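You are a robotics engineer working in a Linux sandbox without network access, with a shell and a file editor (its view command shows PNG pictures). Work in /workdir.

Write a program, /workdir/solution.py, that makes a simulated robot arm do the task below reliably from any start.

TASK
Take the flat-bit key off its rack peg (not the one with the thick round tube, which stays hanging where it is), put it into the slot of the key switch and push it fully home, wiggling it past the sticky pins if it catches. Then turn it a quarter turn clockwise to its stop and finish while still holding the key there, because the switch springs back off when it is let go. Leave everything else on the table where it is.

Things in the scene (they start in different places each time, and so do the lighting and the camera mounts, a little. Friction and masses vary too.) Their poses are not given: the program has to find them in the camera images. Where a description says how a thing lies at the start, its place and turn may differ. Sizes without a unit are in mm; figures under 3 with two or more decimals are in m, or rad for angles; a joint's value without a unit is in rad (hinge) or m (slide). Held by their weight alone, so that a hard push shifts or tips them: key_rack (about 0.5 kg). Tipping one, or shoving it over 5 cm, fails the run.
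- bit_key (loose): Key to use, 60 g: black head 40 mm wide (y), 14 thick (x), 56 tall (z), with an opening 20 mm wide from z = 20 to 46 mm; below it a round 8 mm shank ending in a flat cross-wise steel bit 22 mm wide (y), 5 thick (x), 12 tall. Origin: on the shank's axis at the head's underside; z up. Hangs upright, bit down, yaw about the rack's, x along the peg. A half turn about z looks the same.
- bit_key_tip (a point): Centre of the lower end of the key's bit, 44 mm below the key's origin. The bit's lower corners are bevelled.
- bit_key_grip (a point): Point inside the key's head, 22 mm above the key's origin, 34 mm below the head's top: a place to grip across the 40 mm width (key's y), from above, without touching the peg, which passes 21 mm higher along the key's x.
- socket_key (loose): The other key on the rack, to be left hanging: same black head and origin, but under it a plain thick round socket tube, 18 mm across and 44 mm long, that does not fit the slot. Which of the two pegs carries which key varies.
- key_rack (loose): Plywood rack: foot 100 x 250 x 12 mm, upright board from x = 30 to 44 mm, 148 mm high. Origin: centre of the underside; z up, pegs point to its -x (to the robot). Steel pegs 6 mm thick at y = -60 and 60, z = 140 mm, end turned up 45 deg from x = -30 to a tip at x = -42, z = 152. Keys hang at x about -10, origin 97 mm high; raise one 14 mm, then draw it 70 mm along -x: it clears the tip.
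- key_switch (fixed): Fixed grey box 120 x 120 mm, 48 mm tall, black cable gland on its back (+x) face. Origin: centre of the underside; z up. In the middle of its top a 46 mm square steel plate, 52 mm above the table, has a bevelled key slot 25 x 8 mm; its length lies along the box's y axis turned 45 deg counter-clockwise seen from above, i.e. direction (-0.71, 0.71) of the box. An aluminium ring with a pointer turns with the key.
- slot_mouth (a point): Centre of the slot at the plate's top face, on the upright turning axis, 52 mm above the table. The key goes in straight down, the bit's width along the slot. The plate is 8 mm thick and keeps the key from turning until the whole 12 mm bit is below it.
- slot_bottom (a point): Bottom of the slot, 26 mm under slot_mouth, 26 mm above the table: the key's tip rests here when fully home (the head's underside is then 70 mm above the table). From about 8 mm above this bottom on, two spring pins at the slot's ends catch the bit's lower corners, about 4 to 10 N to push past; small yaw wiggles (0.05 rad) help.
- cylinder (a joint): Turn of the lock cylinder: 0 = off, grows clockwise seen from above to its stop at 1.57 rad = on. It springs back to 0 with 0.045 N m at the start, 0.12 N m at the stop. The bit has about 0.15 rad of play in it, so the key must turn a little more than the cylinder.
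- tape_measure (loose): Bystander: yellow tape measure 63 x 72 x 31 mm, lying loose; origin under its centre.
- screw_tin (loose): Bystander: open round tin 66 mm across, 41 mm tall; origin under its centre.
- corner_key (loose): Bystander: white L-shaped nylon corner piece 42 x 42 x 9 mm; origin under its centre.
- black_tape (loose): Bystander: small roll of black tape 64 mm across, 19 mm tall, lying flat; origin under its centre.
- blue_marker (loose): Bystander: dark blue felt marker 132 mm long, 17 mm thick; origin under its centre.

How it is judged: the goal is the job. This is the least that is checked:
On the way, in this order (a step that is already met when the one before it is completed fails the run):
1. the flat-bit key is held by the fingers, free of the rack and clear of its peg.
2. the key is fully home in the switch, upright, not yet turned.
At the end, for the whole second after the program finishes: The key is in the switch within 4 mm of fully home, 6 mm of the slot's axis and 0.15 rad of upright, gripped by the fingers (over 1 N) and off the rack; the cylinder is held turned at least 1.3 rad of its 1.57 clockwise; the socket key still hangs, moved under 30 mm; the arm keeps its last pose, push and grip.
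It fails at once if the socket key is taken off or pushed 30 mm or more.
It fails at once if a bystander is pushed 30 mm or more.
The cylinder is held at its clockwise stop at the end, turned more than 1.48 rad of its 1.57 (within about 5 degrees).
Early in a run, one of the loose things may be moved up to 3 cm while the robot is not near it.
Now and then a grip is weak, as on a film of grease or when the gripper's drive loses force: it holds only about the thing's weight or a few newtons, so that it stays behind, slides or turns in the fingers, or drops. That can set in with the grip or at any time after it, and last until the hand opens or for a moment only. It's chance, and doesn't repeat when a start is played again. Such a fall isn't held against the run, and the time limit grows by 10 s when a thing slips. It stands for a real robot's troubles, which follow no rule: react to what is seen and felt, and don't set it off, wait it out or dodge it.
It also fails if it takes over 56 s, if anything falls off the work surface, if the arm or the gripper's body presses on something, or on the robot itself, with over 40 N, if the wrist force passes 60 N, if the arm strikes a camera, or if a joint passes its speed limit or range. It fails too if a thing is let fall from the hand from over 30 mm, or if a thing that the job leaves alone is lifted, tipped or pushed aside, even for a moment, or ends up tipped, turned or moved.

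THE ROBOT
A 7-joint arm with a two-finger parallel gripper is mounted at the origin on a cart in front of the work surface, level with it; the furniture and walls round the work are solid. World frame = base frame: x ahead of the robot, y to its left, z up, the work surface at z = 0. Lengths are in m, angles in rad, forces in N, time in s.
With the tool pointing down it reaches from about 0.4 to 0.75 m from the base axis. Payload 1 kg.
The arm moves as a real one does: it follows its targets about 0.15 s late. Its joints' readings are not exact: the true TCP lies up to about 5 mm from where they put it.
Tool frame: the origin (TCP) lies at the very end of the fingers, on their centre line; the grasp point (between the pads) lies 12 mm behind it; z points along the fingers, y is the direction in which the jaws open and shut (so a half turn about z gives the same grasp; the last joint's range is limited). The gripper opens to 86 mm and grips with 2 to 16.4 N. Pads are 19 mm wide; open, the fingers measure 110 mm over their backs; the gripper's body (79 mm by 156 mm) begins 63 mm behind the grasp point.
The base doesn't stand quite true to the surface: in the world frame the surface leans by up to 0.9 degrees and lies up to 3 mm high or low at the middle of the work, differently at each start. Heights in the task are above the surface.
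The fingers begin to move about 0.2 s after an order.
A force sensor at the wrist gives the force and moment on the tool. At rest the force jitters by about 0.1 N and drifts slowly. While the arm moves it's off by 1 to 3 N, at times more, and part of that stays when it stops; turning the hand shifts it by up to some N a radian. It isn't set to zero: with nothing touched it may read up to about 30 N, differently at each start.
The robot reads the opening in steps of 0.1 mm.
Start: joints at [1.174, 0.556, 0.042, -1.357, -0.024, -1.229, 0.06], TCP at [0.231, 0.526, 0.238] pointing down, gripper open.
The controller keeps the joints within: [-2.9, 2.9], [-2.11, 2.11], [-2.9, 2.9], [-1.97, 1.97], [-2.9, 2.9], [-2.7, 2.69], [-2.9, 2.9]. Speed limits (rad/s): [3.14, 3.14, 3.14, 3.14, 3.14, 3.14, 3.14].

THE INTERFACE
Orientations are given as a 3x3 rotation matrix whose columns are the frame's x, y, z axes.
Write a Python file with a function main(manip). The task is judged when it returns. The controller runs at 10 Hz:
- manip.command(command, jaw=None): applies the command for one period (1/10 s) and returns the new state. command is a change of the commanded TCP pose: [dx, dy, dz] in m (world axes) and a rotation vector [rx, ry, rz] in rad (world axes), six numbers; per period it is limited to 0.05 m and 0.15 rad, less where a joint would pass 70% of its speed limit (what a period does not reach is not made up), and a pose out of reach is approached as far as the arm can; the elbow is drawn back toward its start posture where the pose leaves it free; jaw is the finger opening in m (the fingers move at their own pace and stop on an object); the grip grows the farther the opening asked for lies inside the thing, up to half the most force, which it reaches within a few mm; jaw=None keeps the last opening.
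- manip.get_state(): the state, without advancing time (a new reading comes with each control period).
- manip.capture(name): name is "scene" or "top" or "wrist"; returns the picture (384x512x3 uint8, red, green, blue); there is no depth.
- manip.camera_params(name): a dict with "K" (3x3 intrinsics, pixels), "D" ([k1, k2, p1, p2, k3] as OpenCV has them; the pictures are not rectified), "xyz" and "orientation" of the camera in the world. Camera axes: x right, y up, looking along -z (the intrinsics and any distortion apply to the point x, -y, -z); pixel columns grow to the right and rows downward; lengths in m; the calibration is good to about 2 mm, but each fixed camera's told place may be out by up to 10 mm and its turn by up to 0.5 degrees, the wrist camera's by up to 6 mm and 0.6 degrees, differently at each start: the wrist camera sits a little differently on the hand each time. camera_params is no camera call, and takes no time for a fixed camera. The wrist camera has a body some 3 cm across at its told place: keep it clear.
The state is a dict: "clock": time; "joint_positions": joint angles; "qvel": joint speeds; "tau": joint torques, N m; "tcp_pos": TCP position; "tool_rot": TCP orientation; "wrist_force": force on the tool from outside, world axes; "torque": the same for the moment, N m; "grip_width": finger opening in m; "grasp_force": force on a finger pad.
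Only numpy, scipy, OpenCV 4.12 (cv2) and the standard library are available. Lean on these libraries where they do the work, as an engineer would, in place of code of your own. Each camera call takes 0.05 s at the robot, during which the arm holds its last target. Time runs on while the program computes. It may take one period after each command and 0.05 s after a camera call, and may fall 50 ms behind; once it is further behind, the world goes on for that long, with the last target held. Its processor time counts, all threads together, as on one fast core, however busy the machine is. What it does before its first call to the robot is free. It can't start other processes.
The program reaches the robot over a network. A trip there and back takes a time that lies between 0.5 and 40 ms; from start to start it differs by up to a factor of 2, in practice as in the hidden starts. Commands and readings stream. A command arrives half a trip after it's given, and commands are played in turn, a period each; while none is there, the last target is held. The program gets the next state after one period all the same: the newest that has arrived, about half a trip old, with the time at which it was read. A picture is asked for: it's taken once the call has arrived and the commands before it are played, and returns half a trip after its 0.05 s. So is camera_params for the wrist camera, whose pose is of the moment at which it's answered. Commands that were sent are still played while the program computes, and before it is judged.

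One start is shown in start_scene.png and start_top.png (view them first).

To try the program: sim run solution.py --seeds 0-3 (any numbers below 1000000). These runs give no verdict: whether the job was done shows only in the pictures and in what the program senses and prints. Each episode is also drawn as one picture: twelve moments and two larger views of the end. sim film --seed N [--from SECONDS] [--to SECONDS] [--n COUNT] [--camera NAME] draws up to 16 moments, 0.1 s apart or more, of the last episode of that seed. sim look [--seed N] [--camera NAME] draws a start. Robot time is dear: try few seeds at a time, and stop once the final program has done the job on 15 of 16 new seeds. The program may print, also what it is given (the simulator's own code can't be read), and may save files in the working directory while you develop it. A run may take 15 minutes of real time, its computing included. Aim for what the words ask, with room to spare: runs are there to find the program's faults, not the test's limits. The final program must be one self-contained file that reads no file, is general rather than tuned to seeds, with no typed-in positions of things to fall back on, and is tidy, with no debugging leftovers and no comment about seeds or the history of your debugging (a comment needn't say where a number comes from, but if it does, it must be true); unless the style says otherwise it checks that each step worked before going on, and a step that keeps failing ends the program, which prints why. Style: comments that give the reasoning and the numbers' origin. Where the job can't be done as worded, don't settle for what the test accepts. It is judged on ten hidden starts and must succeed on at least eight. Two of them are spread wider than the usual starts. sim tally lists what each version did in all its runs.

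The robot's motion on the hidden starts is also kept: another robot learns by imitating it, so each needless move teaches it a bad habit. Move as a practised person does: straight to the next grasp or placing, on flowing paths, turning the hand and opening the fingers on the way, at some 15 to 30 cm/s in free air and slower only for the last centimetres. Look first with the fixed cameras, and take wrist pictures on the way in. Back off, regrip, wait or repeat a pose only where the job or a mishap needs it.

View /workdir/start_scene.png

View /workdir/start_top.png

```bash
cd /workdir; ls -la; sim --help; sim run --help; sim look --help; sim film --help; nproc; python3 -c "import cv2,scipy,numpy;print(cv2.__version__,scipy.__version__,numpy.__version__)"; pip list 2>/dev/null
```

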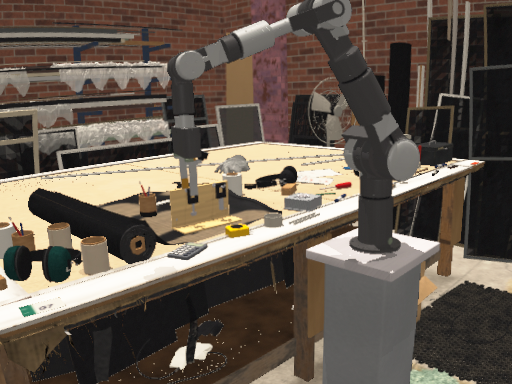

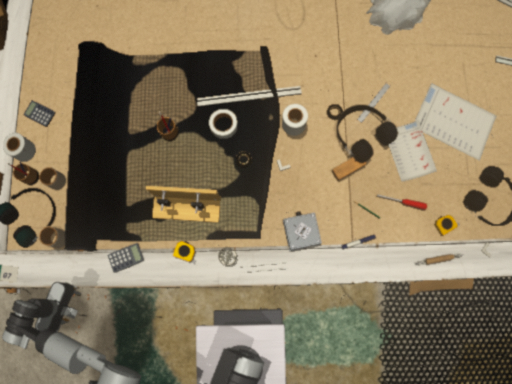

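```text
total 596
drwxr-xr-x  3 agent agent   4096 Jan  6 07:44 .
drwxr-xr-x 23 root  root    4096 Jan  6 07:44 ..
drwxr-xr-x  2 agent agent   4096 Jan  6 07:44 pics
-rw-r--r--  1 agent agent 298231 Jan  1  1970 start_scene.png
-rw-r--r--  1 agent agent 298454 Jan  1  1970 start_top.png
usage: sim [-h] {run,look,film,tally} ...

positional arguments:
  {run,look,film,tally}

options:
  -h, --help            show this help message and exit
usage: sim run [-h] [--seeds SEEDS] [--film] program

positional arguments:
  program

options:
  -h, --help     show this help message and exit
  --seeds SEEDS
  --film
usage: sim look [-h] [--seed SEED] [--camera CAMERA]

options:
  -h, --help       show this help message and exit
  --seed SEED
  --camera CAMERA
usage: sim film [-h] [--seed SEED] [--from START] [--to STOP] [--n N]
                [--camera CAMERA]

options:
  -h, --help       show this help message and exit
  --seed SEED
  --from START
  --to STOP
  --n N
  --camera CAMERA
4
4.12.0 1.16.1 2.3.5
```

```bash
cd /workdir; for s in 0 1 2 3 4 5; do sim look --seed $s --camera top; done; sim look --seed 0 --camera wrist;  sim look --seed 0; ls -la pics; sim tally
```

```text
picture: /workdir/pics/look_1.png
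picture: /workdir/pics/look_2.png
picture: /workdir/pics/look_3.png
picture: /workdir/pics/look_4.png
picture: /workdir/pics/look_5.png
picture: /workdir/pics/look_6.png
picture: /workdir/pics/look_7.png
picture: /workdir/pics/look_8.png
total 2448
drwxr-xr-x 2 agent agent   4096 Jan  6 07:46 .
drwxr-xr-x 3 agent agent   4096 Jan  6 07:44 ..
-rw-r--r-- 1 agent agent 305829 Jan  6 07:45 look_1.png
-rw-r--r-- 1 agent agent 307204 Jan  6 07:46 look_2.png
-rw-r--r-- 1 agent agent 310858 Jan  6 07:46 look_3.png
-rw-r--r-- 1 agent agent 305327 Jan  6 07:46 look_4.png
-rw-r--r-- 1 agent agent 306794 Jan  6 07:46 look_5.png
-rw-r--r-- 1 agent agent 307355 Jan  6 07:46 look_6.png
-rw-r--r-- 1 agent agent 352003 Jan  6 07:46 look_7.png
-rw-r--r-- 1 agent agent 289001 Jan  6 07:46 look_8.png
no runs yet
```

```bash
cd /workdir; mkdir -p dev; python3 -c "
import cv2,numpy as np
ims=[cv2.imread(f'pics/look_{i}.png') for i in range(1,9)]
print([i.shape for i in ims])
cv2.imwrite('dev/m.png',np.vstack([np.hstack(ims[0:3]),np.hstack(ims[3:6])]))
cv2.imwrite('dev/m2.png',np.hstack(ims[6:8]))
"
```

View /workdir/dev/m.png

View /workdir/dev/m2.png

```text
[(384, 512, 3), (384, 512, 3), (384, 512, 3), (384, 512, 3), (384, 512, 3), (384, 512, 3), (384, 512, 3), (384, 512, 3)]
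```

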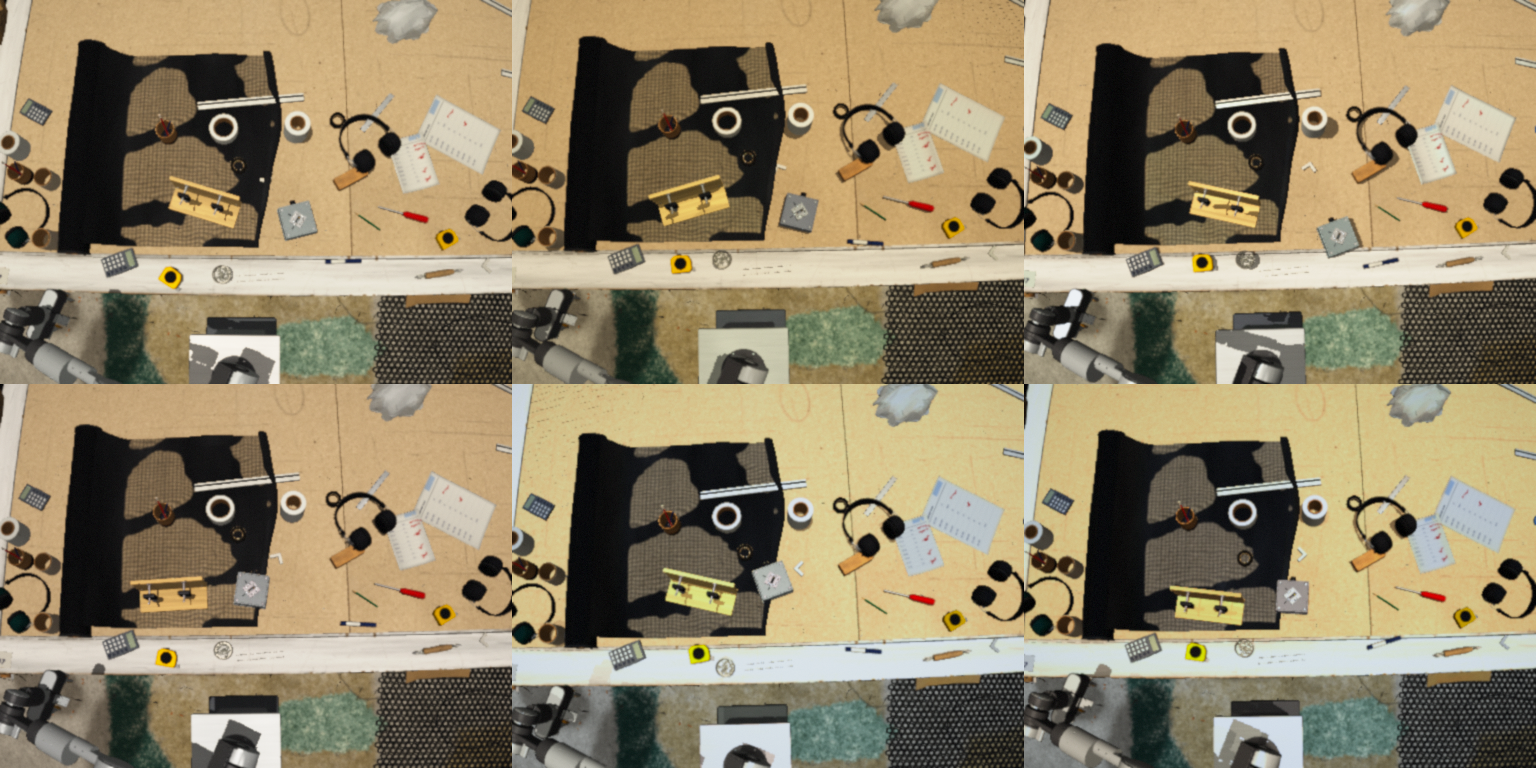

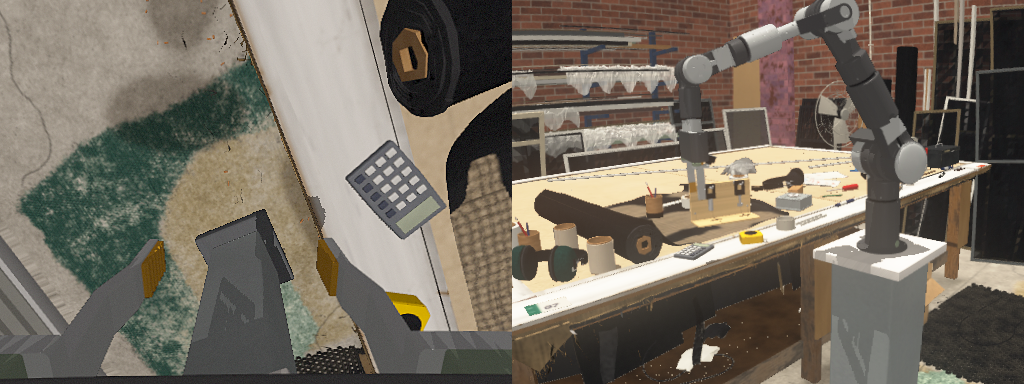

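```bash
cd /workdir; cat > dev/probe0.py <<'E'
import numpy as np, cv2, pickle
np.set_printoptions(precision=4,suppress=True)
def main(m):
    s=m.get_state(); print(s)
    d={'s':s}
    for n in ['top','scene','wrist']:
        p=m.camera_params(n); print(n,p); d[n]=(m.capture(n),p)
    R=np.array(s['tool_rot']);p=d['wrist'][1]
    print(R.T@(np.array(p['xyz'])-s['tcp_pos']), R.T@np.array(p['orientation']))
    pickle.dump(d,open('dev/p0.pkl','wb'))
E
time sim run dev/probe0.py --seeds 0; ls dev pics
```

```text
seed 0: ran (1.51 s)
  peaks (forces smoothed over 0.04 s; joint_speed as a share of its limit): {'wrist_N': 1.53, 'joint_speed': 0.01}
  printed:
    {'clock': 0.0, 'joint_positions': array([ 1.1736,  0.567 ,  0.0439, -1.3663, -0.0212, -1.2294,  0.0603]), 'qvel': array([-0.0031,  0.0094,  0.0004, -0.0065,  0.0015,  0.0014,  0.0001]), 'tau': array([ -0.0784, -29.9341,  -1.7581,   8.8794,  -0.6301,  -0.0577,
             0.0277]), 'tcp_pos': array([0.2281, 0.5229, 0.2288]), 'tool_rot': array([[ 0.4012,  0.9159, -0.0106],
           [ 0.9158, -0.4013, -0.0179],
           [-0.0207, -0.0025, -0.9998]]), 'wrist_force': array([  7.5156,  14.5396, -24.3599]), 'torque': array([ 0.3585, -0.4489, -0.1592]), 'grasp_force': 0.0, 'grip_width': 0.08552699999999999}
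    top {'K': array([[470.2827,   0.    , 257.5231],
           [  0.    , 470.2827, 198.6786],
           [  0.    ,   0.    ,   1.    ]]), 'D': array([-0.1538,  0.    ,  0.    ,  0.    ,  0.    ]), 'xyz': array([ 0.3188, -0.091 ,  1.7015]), 'orientation': array([[-0.0003,  0.9821, -0.1883],
           [-1.    , -0.0015, -0.0064],
           [-0.0065,  0.1883,  0.9821]])}
    scene {'K': array([[463.5925,   0.    , 255.7564],
           [  0.    , 463.5925, 188.1708],
           [  0.    ,   0.    ,   1.    ]]), 'D': array([-0.1949,  0.    ,  0.    ,  0.    ,  0.    ]), 'xyz': array([-0.7076,  1.2038,  0.484 ]), 'orientation': array([[-0.7189,  0.1237, -0.684 ],
           [-0.6944, -0.1739,  0.6983],
           [-0.0325,  0.977 ,  0.2109]])}
    wrist {'K': array([[278.9051,   0.    , 247.4673],
           [  0.    , 278.9051, 194.4241],
           [  0.    ,   0.    ,   1.    ]]), 'D': array([0.0178, 0.    , 0.    , 0.    , 0.    ]), 'xyz': array([0.2634, 0.5888, 0.3741]), 'orientation': array([[ 0.916 ,  0.3839,  0.1167],
           [-0.4013,  0.8777,  0.262 ],
           [-0.0018, -0.2868,  0.958 ]])}
    [ 0.0715  0.0056 -0.1468] [[ 0.      0.9637  0.2669]
     [ 1.      0.0002 -0.0006]
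     [-0.0007  0.2669 -0.9637]]
1 run
dev:
m.png
m2.png
p0.pkl
probe0.py

pics:
look_1.png
look_2.png
look_3.png
look_4.png
look_5.png
look_6.png
look_7.png
look_8.png

real	0m3.396s
user	0m0.025s
sys	0m0.008s
```

```bash
cd /workdir; mkdir -p dev/starts; cat > dev/probe0.py <<'E'
import numpy as np, cv2, pickle, os
np.set_printoptions(precision=4,suppress=True)
def main(m):
    s=m.get_state()
    d={'s':s}
    for n in ['top','scene','wrist']:
        p=m.camera_params(n); d[n]=(m.capture(n),p)
    s=m.command([0]*6)
    p=m.camera_params('wrist')
    R=np.array(s['tool_rot'])
    print(R.T@(np.array(p['xyz'])-s['tcp_pos']), (R.T@np.array(p['orientation'])).ravel(), p['K'].ravel()[[0,2,5]],p['D'][0], s['tcp_pos'], d['top'][1]['xyz'])
    pickle.dump(d,open('dev/starts/%02d.pkl'%len(os.listdir('dev/starts')),'wb'))
E
for s in 0 1 2 3 4 5 6 7 8 9 10 11; do sim run dev/probe0.py --seeds $s | grep '\['; done; ls dev/starts
```

```text
    [ 0.0712  0.0054 -0.1453] [ 0.0001  0.9629  0.2698  1.     -0.     -0.0002 -0.0002  0.2698 -0.9629] [278.9051 247.4673 194.4241] 0.01781782177314902 [0.2287 0.5235 0.2302] [ 0.3188 -0.091   1.7015]
    [ 0.0712  0.0054 -0.1454] [ 0.0001  0.963   0.2697  1.     -0.0001 -0.0002 -0.0002  0.2697 -0.963 ] [278.9051 247.4673 194.4241] 0.01781782177314902 [0.2297 0.5266 0.2326] [ 0.3342 -0.0845  1.6945]
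    [ 0.0713  0.0055 -0.1456] [ 0.0001  0.963   0.2694  1.     -0.     -0.0003 -0.0003  0.2694 -0.963 ] [278.9051 247.4673 194.4241] 0.01781782177314902 [0.23   0.5267 0.2327] [ 0.2984 -0.1133  1.7229]
    [ 0.0713  0.0055 -0.1457] [ 0.0001  0.9631  0.2692  1.     -0.     -0.0002 -0.0002  0.2692 -0.9631] [278.9051 247.4673 194.4241] 0.01781782177314902 [0.2301 0.527  0.2383] [ 0.2922 -0.103   1.7115]
    [ 0.0713  0.0054 -0.1456] [ 0.0002  0.9631  0.2692  1.     -0.0001 -0.0002 -0.0002  0.2692 -0.9631] [278.9051 247.4673 194.4241] 0.01781782177314902 [0.2299 0.527  0.2383] [ 0.3311 -0.0838  1.6914]
    [ 0.0713  0.0054 -0.1456] [ 0.0001  0.9631  0.2692  1.     -0.0001 -0.0002 -0.0002  0.2692 -0.9631] [278.9051 247.4673 194.4241] 0.01781782177314902 [0.23   0.5271 0.2383] [ 0.2923 -0.111   1.7162]
    [ 0.0712  0.0054 -0.1453] [ 0.0001  0.9629  0.2699  1.     -0.0001 -0.0002 -0.0001  0.2699 -0.9629] [278.9051 247.4673 194.4241] 0.01781782177314902 [0.2285 0.5234 0.23  ] [ 0.3163 -0.1111  1.7265]
    [ 0.0713  0.0055 -0.1456] [ 0.0001  0.9631  0.2692  1.     -0.     -0.0002 -0.0002  0.2692 -0.9631] [278.9051 247.4673 194.4241] 0.01781782177314902 [0.2301 0.527  0.2383] [ 0.3016 -0.0997  1.6881]
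    [ 0.0712  0.0055 -0.1455] [ 0.0001  0.963   0.2695  1.      0.     -0.0002 -0.0002  0.2695 -0.963 ] [278.9051 247.4673 194.4241] 0.01781782177314902 [0.2299 0.5267 0.2327] [ 0.2996 -0.0822  1.7143]
    [ 0.0713  0.0054 -0.1456] [ 0.0001  0.9631  0.2692  1.     -0.0001 -0.0002 -0.0002  0.2692 -0.9631] [278.9051 247.4673 194.4241] 0.01781782177314902 [0.2299 0.527  0.2383] [ 0.3093 -0.0822  1.7192]
    [ 0.0713  0.0054 -0.1457] [ 0.0001  0.9631  0.2692  1.     -0.0001 -0.0003 -0.0002  0.2692 -0.9631] [278.9051 247.4673 194.4241] 0.01781782177314902 [0.2285 0.5237 0.2355] [ 0.3224 -0.1048  1.7268]
    [ 0.0713  0.0055 -0.1456] [ 0.0001  0.9631  0.2693  1.     -0.0001 -0.0002 -0.0002  0.2693 -0.9631] [278.9051 247.4673 194.4241] 0.01781782177314902 [0.2287 0.5236 0.2355] [ 0.2807 -0.0821  1.686 ]
00.pkl
01.pkl
02.pkl
03.pkl
04.pkl
05.pkl
06.pkl
07.pkl
08.pkl
09.pkl
10.pkl
11.pkl
```

```bash
cd /workdir; python3 -c "
import cv2,numpy as np,pickle
D=[pickle.load(open('dev/starts/%02d.pkl'%i,'rb')) for i in range(12)]
w=[d['wrist'][0][200:384,:,::-1] for d in D]
cv2.imwrite('dev/m.png',np.vstack([np.hstack(w[i:i+3]) for i in range(0,12,3)]))
w=[cv2.resize(d['top'][0][140:290,110:370,::-1],None,fx=2,fy=2,interpolation=cv2.INTER_CUBIC) for d in D]
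cv2.imwrite('dev/m2.png',np.vstack([np.hstack(w[i:i+3]) for i in range(0,12,3)]))
w=[cv2.resize(d['scene'][0][160:250,160:330,::-1],None,fx=3,fy=3,interpolation=cv2.INTER_CUBIC) for d in D]
cv2.imwrite('dev/m3.png',np.vstack([np.hstack(w[i:i+3]) for i in range(0,12,3)]))
"
```

View /workdir/dev/m.png

View /workdir/dev/m2.png

View /workdir/dev/m3.png

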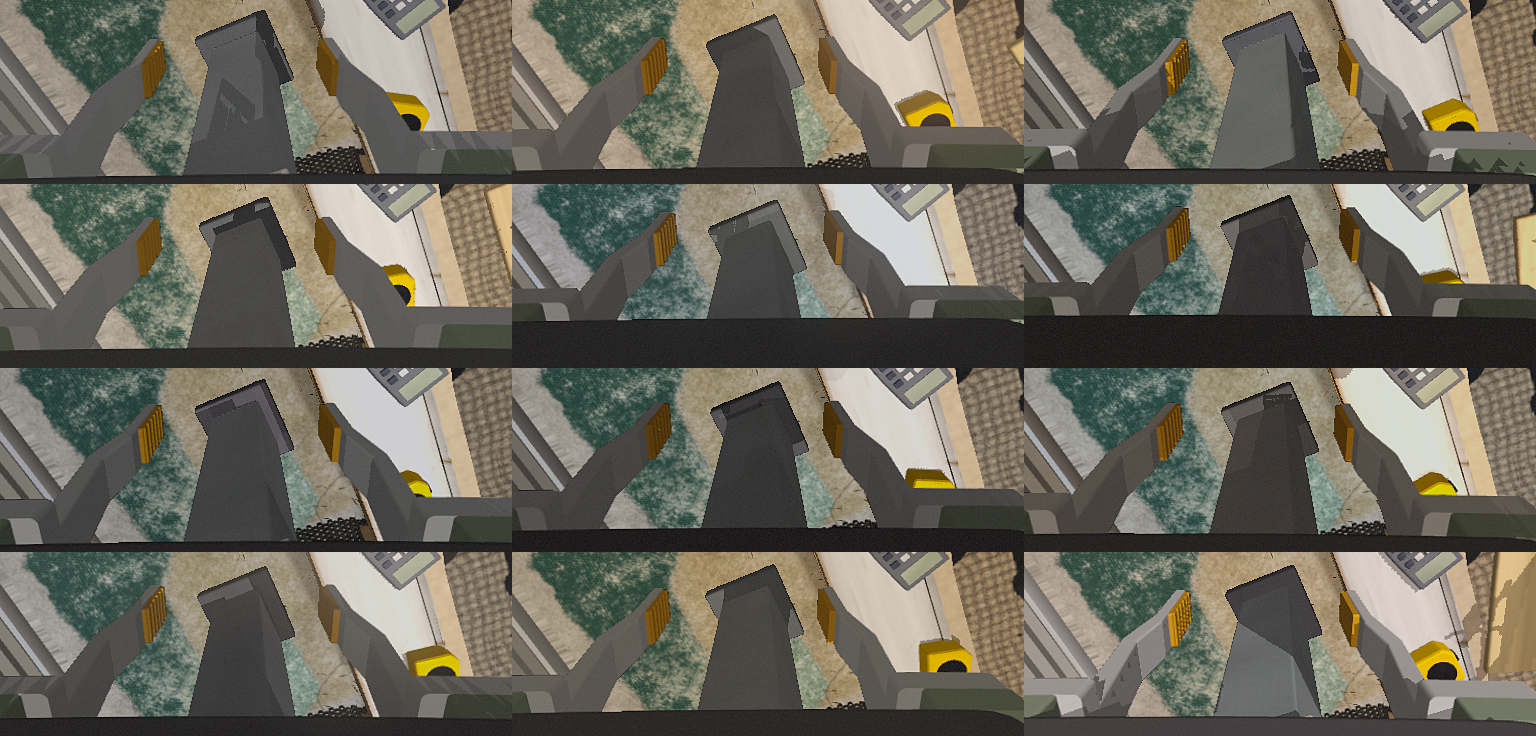

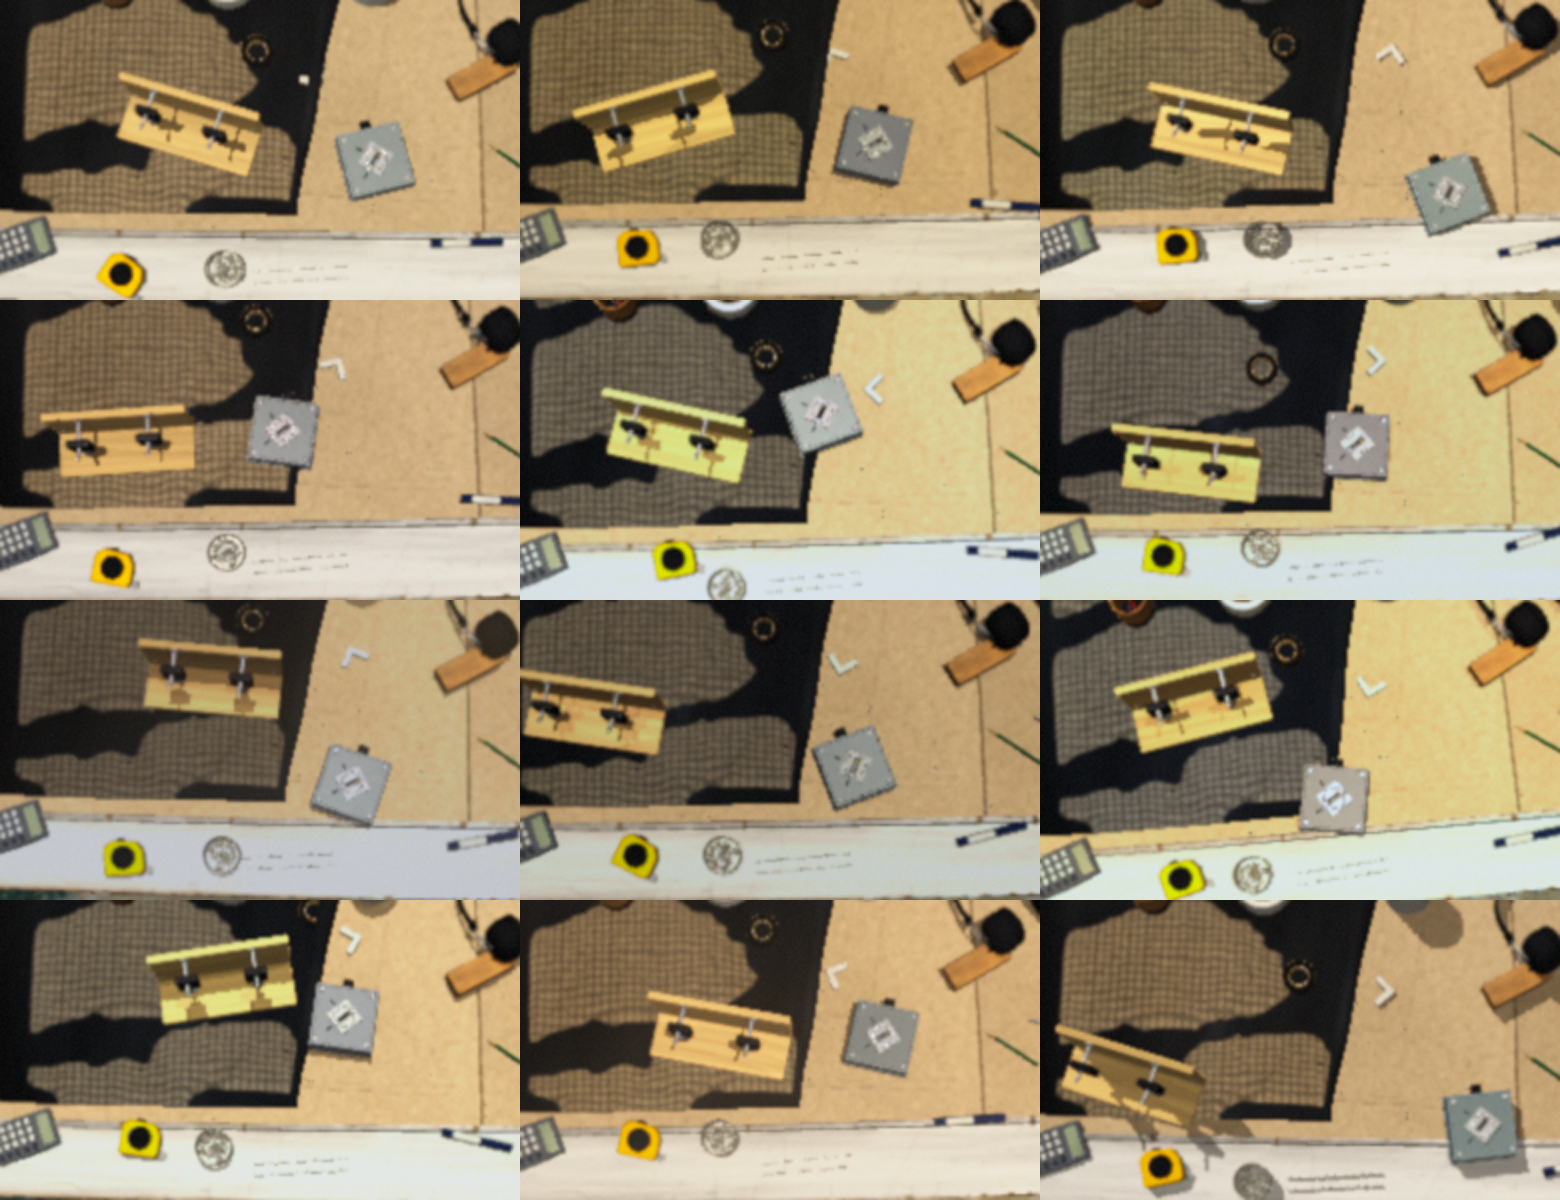

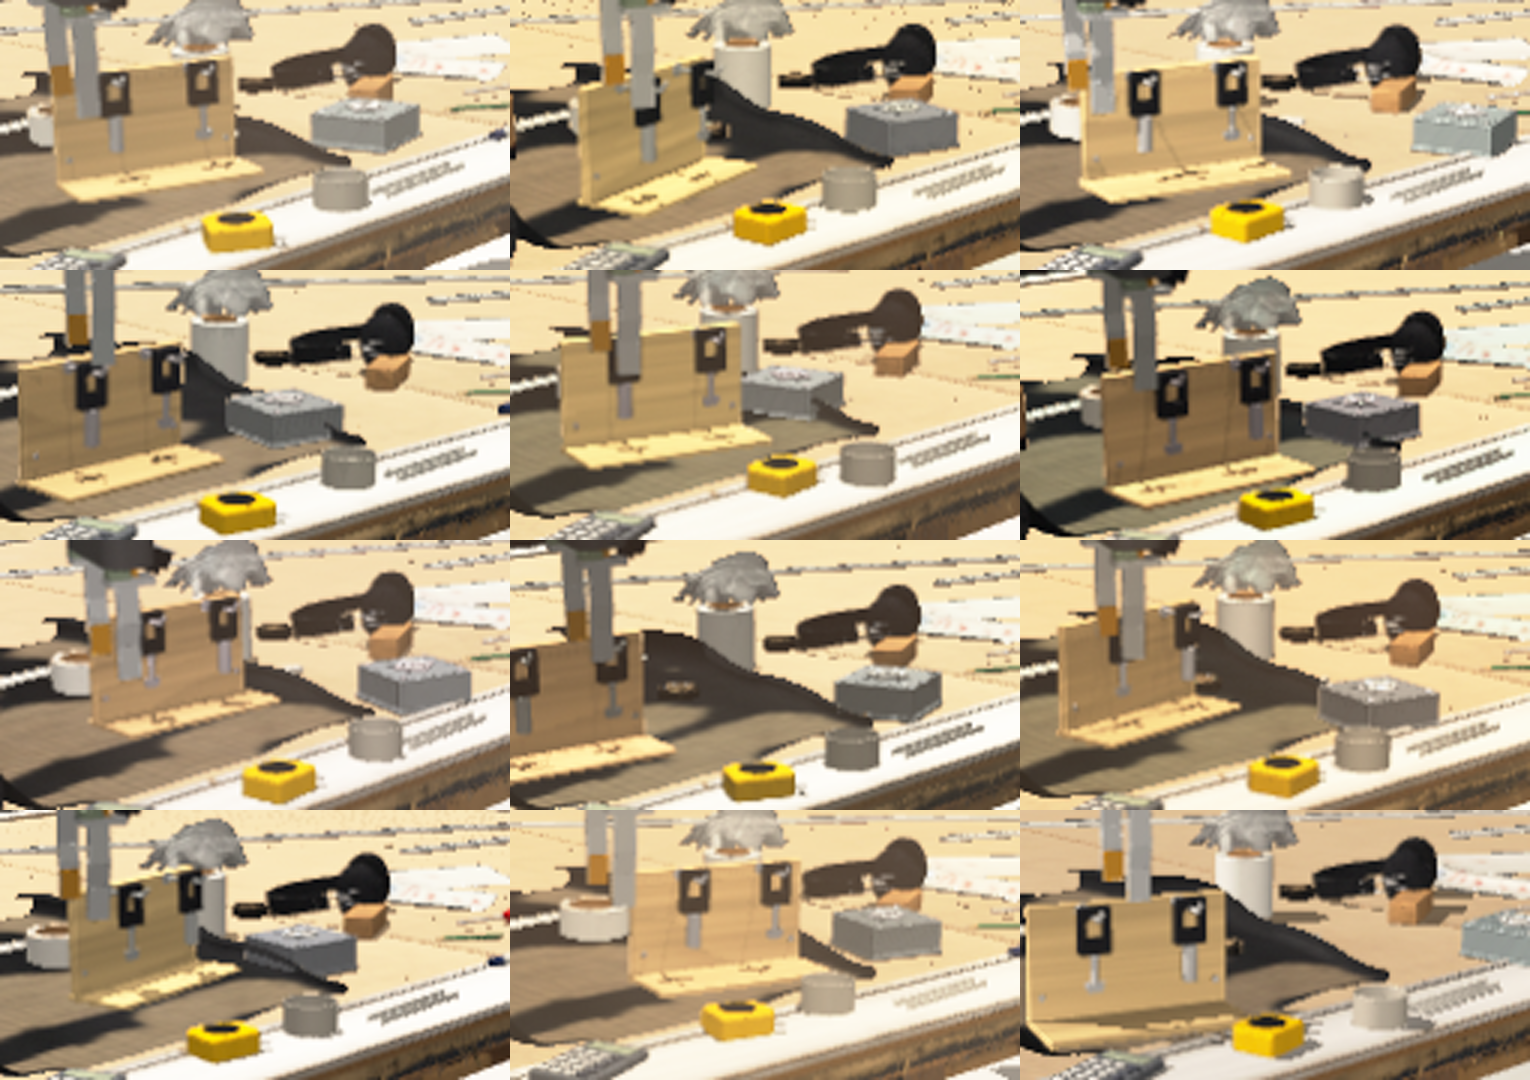

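```bash
cd /workdir; cat > dev/base.py <<'E'
import numpy as np, cv2
from scipy.spatial.transform import Rotation as Rot
FLIP=np.diag([1.,-1,-1])
def rz(a):
    c,s=np.cos(a),np.sin(a); return np.array([[c,-s,0],[s,c,0],[0,0,1.]])
class View:
    def __init__(s,img,p,pos=None,rot=None):
        s.img=img; s.K=np.array(p['K']); s.D=np.array(p['D'],float)
        s.pos=np.array(p['xyz']) if pos is None else pos
        s.rot=np.array(p['orientation']) if rot is None else rot
    def project(s,P):
        c=(np.asarray(P)-s.pos)@s.rot@FLIP
        xy=c[...,:2]/np.maximum(c[...,2:],1e-3)
        r2=np.minimum((xy**2).sum(-1,keepdims=True),1.6)
        return xy*(1+s.D[0]*r2)*[s.K[0,0],s.K[1,1]]+s.K[:2,2]
    def sample(s,P,img=None):
        uv=s.project(P).astype(np.float32)
        return cv2.remap(s.img if img is None else img,uv,None,cv2.INTER_LINEAR,borderMode=cv2.BORDER_REPLICATE)
E
python3 -c "
import sys; sys.path.insert(0,'dev')
from base import *
import pickle
D=[pickle.load(open('dev/starts/%02d.pkl'%i,'rb')) for i in range(12)]
T=np.array([0.0713,0.0054,-0.1456]);a=np.arcsin(.2692);R=np.array([[0,np.cos(a),np.sin(a)],[1,0,0],[0,np.sin(a),-np.cos(a)]])
out=[]
for d in D[:8]:
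    v=View(*d['wrist'],T,R)
    row=[]
    for sg,x0 in((-1,120),(1,300)):
        c=cv2.resize(v.img[225:310,x0:x0+60,::-1],None,fx=6,fy=6,interpolation=cv2.INTER_NEAREST)
        P=np.array([[x,sg*.04276,z] for x,z in((.0095,0),(-.0095,0),(-.0095,-.024),(.0095,-.024))])
        uv=(v.project(P)-[x0,225]+.5)*6
        cv2.polylines(c,[uv.astype(np.int32)],True,(0,255,0))
        row.append(c)
    out.append(np.hstack(row))
cv2.imwrite('dev/m.png',np.vstack([np.hstack(out[i:i+2]) for i in range(0,6,2)]))
"
```

View /workdir/dev/m.png

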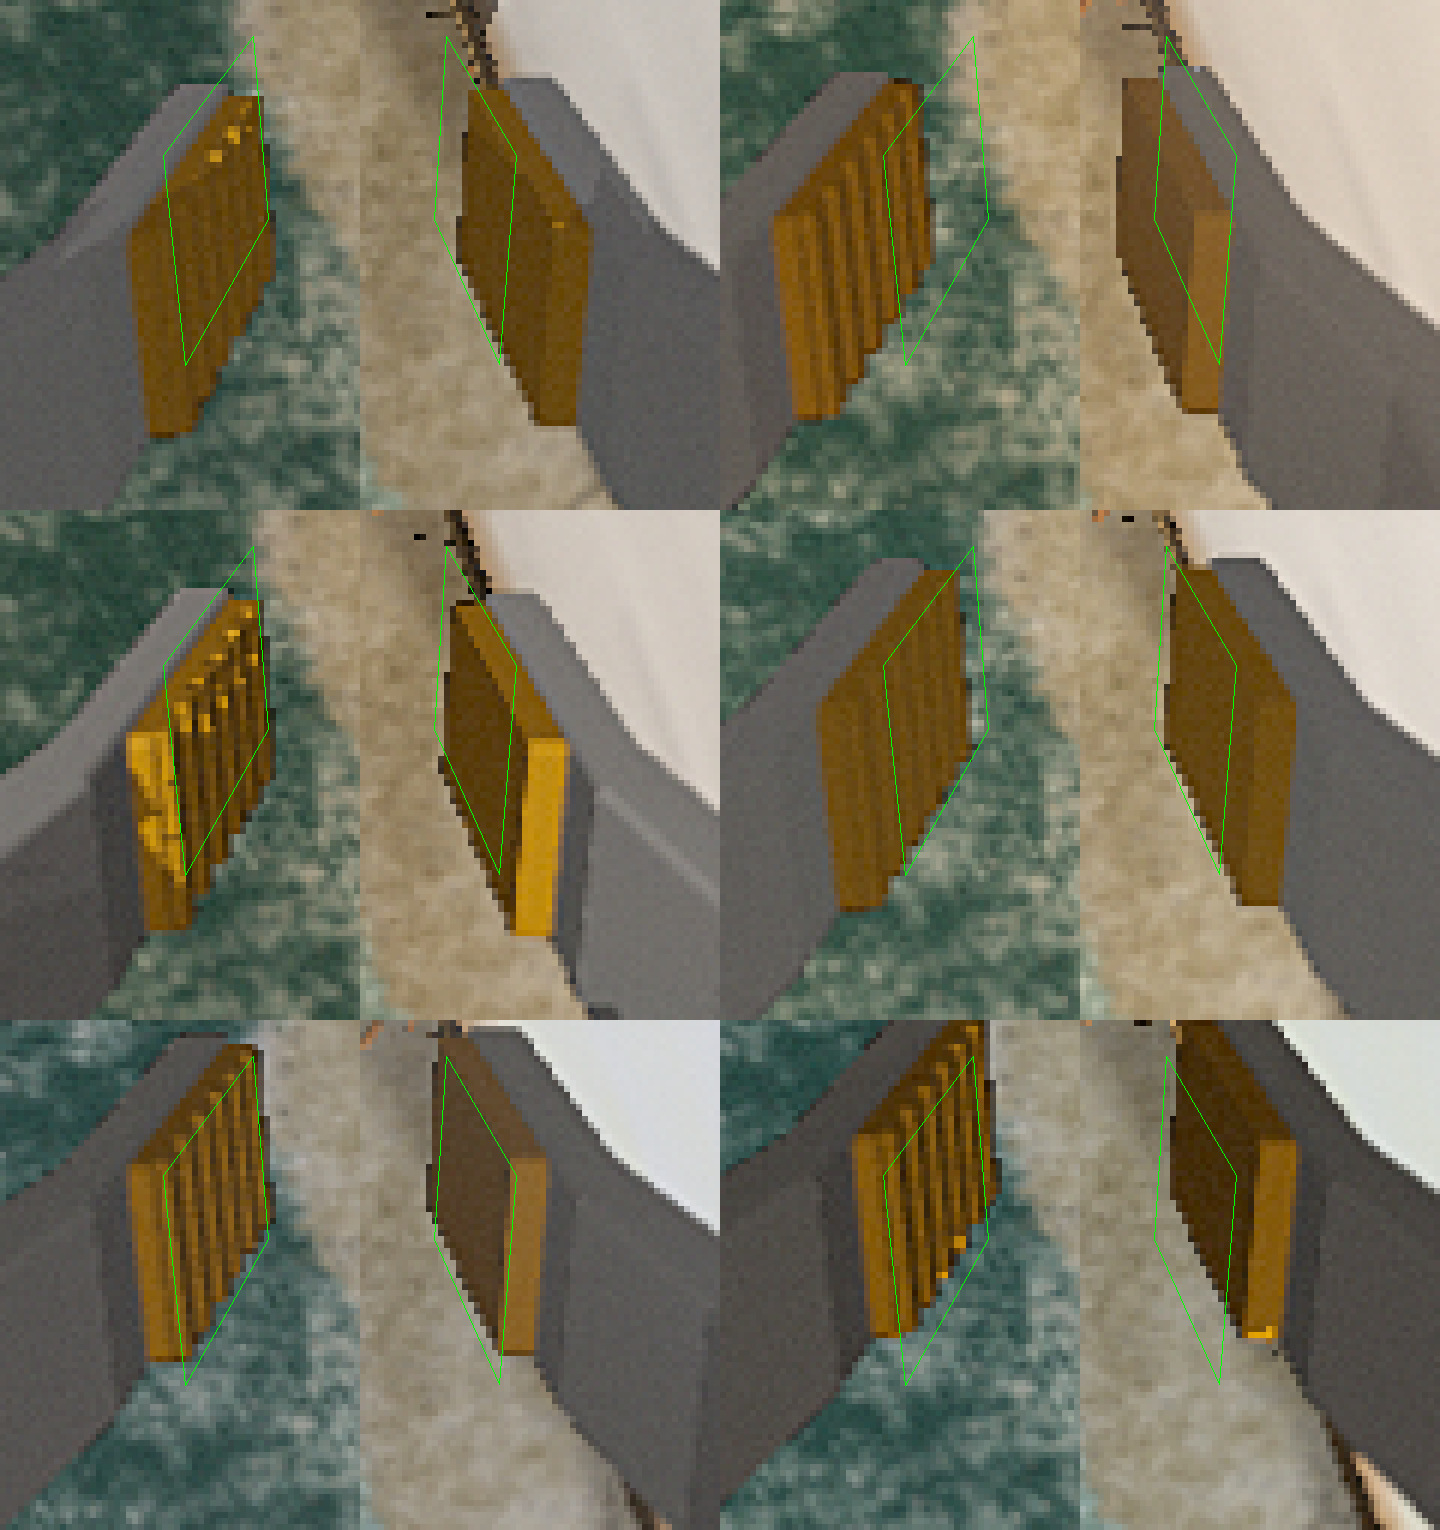

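```bash
cd /workdir; cat > dev/top.py <<'E'
from base import *
CELL=.004
GX=np.arange(.28,.88,CELL); GY=np.arange(-.6,.6,CELL)
def plan(view,z,img):
    X,Y=np.meshgrid(GX,GY,indexing='ij')
    return view.sample(np.dstack([X,Y,np.full_like(X,z)]),img)
def patch(yaw,x0,x1,y0,y1,n=38):
    a=np.arange(-n,n+1)*CELL
    X,Y=np.meshgrid(a,a,indexing='ij')
    u=np.cos(yaw)*X+np.sin(yaw)*Y; v=-np.sin(yaw)*X+np.cos(yaw)*Y
    k=np.clip(np.minimum(u-x0,x1-u)/CELL+.5,0,1)*np.clip(np.minimum(v-y0,y1-v)/CELL+.5,0,1)
    return (k/k.sum()).astype(np.float32)
def mean(img,k): return cv2.filter2D(img,-1,k,borderType=cv2.BORDER_REPLICATE)
def find_rack(view):
    f=view.img.astype(np.float32)
    wood=np.log(f[...,0]+20)
    A=plan(view,.145,wood); 
    best=[]
    for yaw in np.radians(np.arange(-50,51,5)):
        P=lambda *a:patch(yaw,*a)
        h=[mean(A,(P(-.02,0,y+.028,y+.04)+P(-.02,0,y-.04,y-.028))/2-(P(-.017,-.003,y+.006,y+.018)+P(-.017,-.003,y-.018,y-.006))/2) for y in(-.06,.06)]
        b=[mean(A,P(.032,.042,y-.055,y+.055)-(P(.048,.058,y-.055,y+.055)+P(.019,.026,y-.055,y+.055))/2) for y in (-.06,.06)]
        s=np.minimum(*h).clip(0)*np.minimum(*b).clip(0)
        i,j=np.unravel_index(s.argmax(),s.shape)
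        best.append((s[i,j],GX[i],GY[j],yaw,s))
    b=max(best,key=lambda t:t[0])
    S=np.max([t[4] for t in best],0); X,Y=np.meshgrid(GX,GY,indexing='ij')
    return b[:4],S[np.hypot(X-b[1],Y-b[2])>.03].max()
def find_switch(view):
    f=np.log(view.img.astype(np.float32)+20)
    A=plan(view,.048,f)
    gx=cv2.Sobel(A,-1,0,1)/8; gy=cv2.Sobel(A,-1,1,0)/8
    L=A.mean(2); G=np.sqrt((gx**2+gy**2).sum(2))
    best=[]
    for yaw in np.radians(np.arange(-45,45,5)):
        P=lambda *a:patch(yaw,*a,n=24)
        c,s=np.cos(yaw),np.sin(yaw)
        gu=np.linalg.norm(c*gx+s*gy,axis=2).clip(0,.15); gv=np.linalg.norm(-s*gx+c*gy,axis=2).clip(0,.15)
        e=gu-gv
        sides=[mean(e,P(t-.003,t+.003,-.05,.05)) for t in(-.06,.06)]+[mean(-e,P(-.05,.05,t-.003,t+.003)) for t in(-.06,.06)]
        ring=(P(-.048,-.038,-.035,.035)+P(.038,.048,-.035,.035)+P(-.035,.035,-.048,-.038)+P(-.035,.035,.038,.048))/4
        inner=mean(G.clip(0,.15),P(-.02,.02,-.02,.02)-ring)
        sc=(np.mean(sides,0)+np.min(sides,0)).clip(0)*inner.clip(0)
        i,j=np.unravel_index(sc.argmax(),sc.shape)
        best.append((sc[i,j],GX[i],GY[j],yaw,sc))
    b=max(best,key=lambda t:t[0])
    S=np.max([t[4] for t in best],0); X,Y=np.meshgrid(GX,GY,indexing='ij')
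    return b[:4],S[np.hypot(X-b[1],Y-b[2])>.03].max()
if __name__=='__main__':
    import pickle,time
    np.set_printoptions(precision=4,suppress=True)
    out=[]
    for i in range(12):
        d=pickle.load(open('dev/starts/%02d.pkl'%i,'rb')); v=View(*d['top'])
        t=time.process_time(); r,r2=find_rack(v); t1=time.process_time(); s,s2=find_switch(v)
        print(i,np.array(r),round(r2,3),np.array(s),round(s2,4),round(t1-t,2),round(time.process_time()-t1,2))
E
python3 dev/top.py
```

```text
0 [ 0.4544  0.62    0.112  -0.2618] 0.314 [ 0.0159  0.56   -0.22    0.2618] 0.0048 0.31 0.29
1 [0.8364 0.592  0.188  0.2618] 0.38 [ 0.02    0.548  -0.192  -0.2618] 0.0039 0.19 0.3
2 [ 0.6248  0.604   0.12   -0.2618] 0.326 [ 0.0153  0.476  -0.288   0.3491] 0.0039 0.2 0.3
3 [0.44   0.572  0.208  0.0873] 0.347 [ 0.0134  0.592  -0.076  -0.0873] 0.0041 0.2 0.31
4 [ 0.7552  0.604   0.144  -0.2618] 0.385 [ 0.0109  0.644  -0.108   0.2618] 0.0045 0.21 0.31
5 [ 0.4988  0.544   0.164  -0.1745] 0.376 [ 0.015   0.572  -0.132  -0.0873] 0.004 0.2 0.3
6 [ 0.5257  0.676   0.052  -0.0873] 0.148 [ 0.0109  0.492  -0.204  -0.3491] 0.0052 0.2 0.3
7 [ 0.5425  0.624   0.28   -0.1745] 0.403 [ 0.0126  0.528  -0.184   0.3491] 0.0038 0.21 0.3
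8 [0.7191 0.672  0.14   0.1745] 0.421 [ 0.0129  0.48   -0.092  -0.1745] 0.0055 0.2 0.3
9 [0.4636 0.696  0.056  0.1745] 0.354 [ 0.013   0.632  -0.16   -0.0873] 0.0039 0.21 0.3
10 [ 0.4339  0.584   0.06   -0.2618] 0.309 [ 0.018   0.58   -0.224  -0.2618] 0.0038 0.2 0.3
11 [ 0.402   0.508   0.264  -0.2618] 0.334 [ 0.0177  0.436  -0.344   0.0873] 0.0035 0.21 0.31
```

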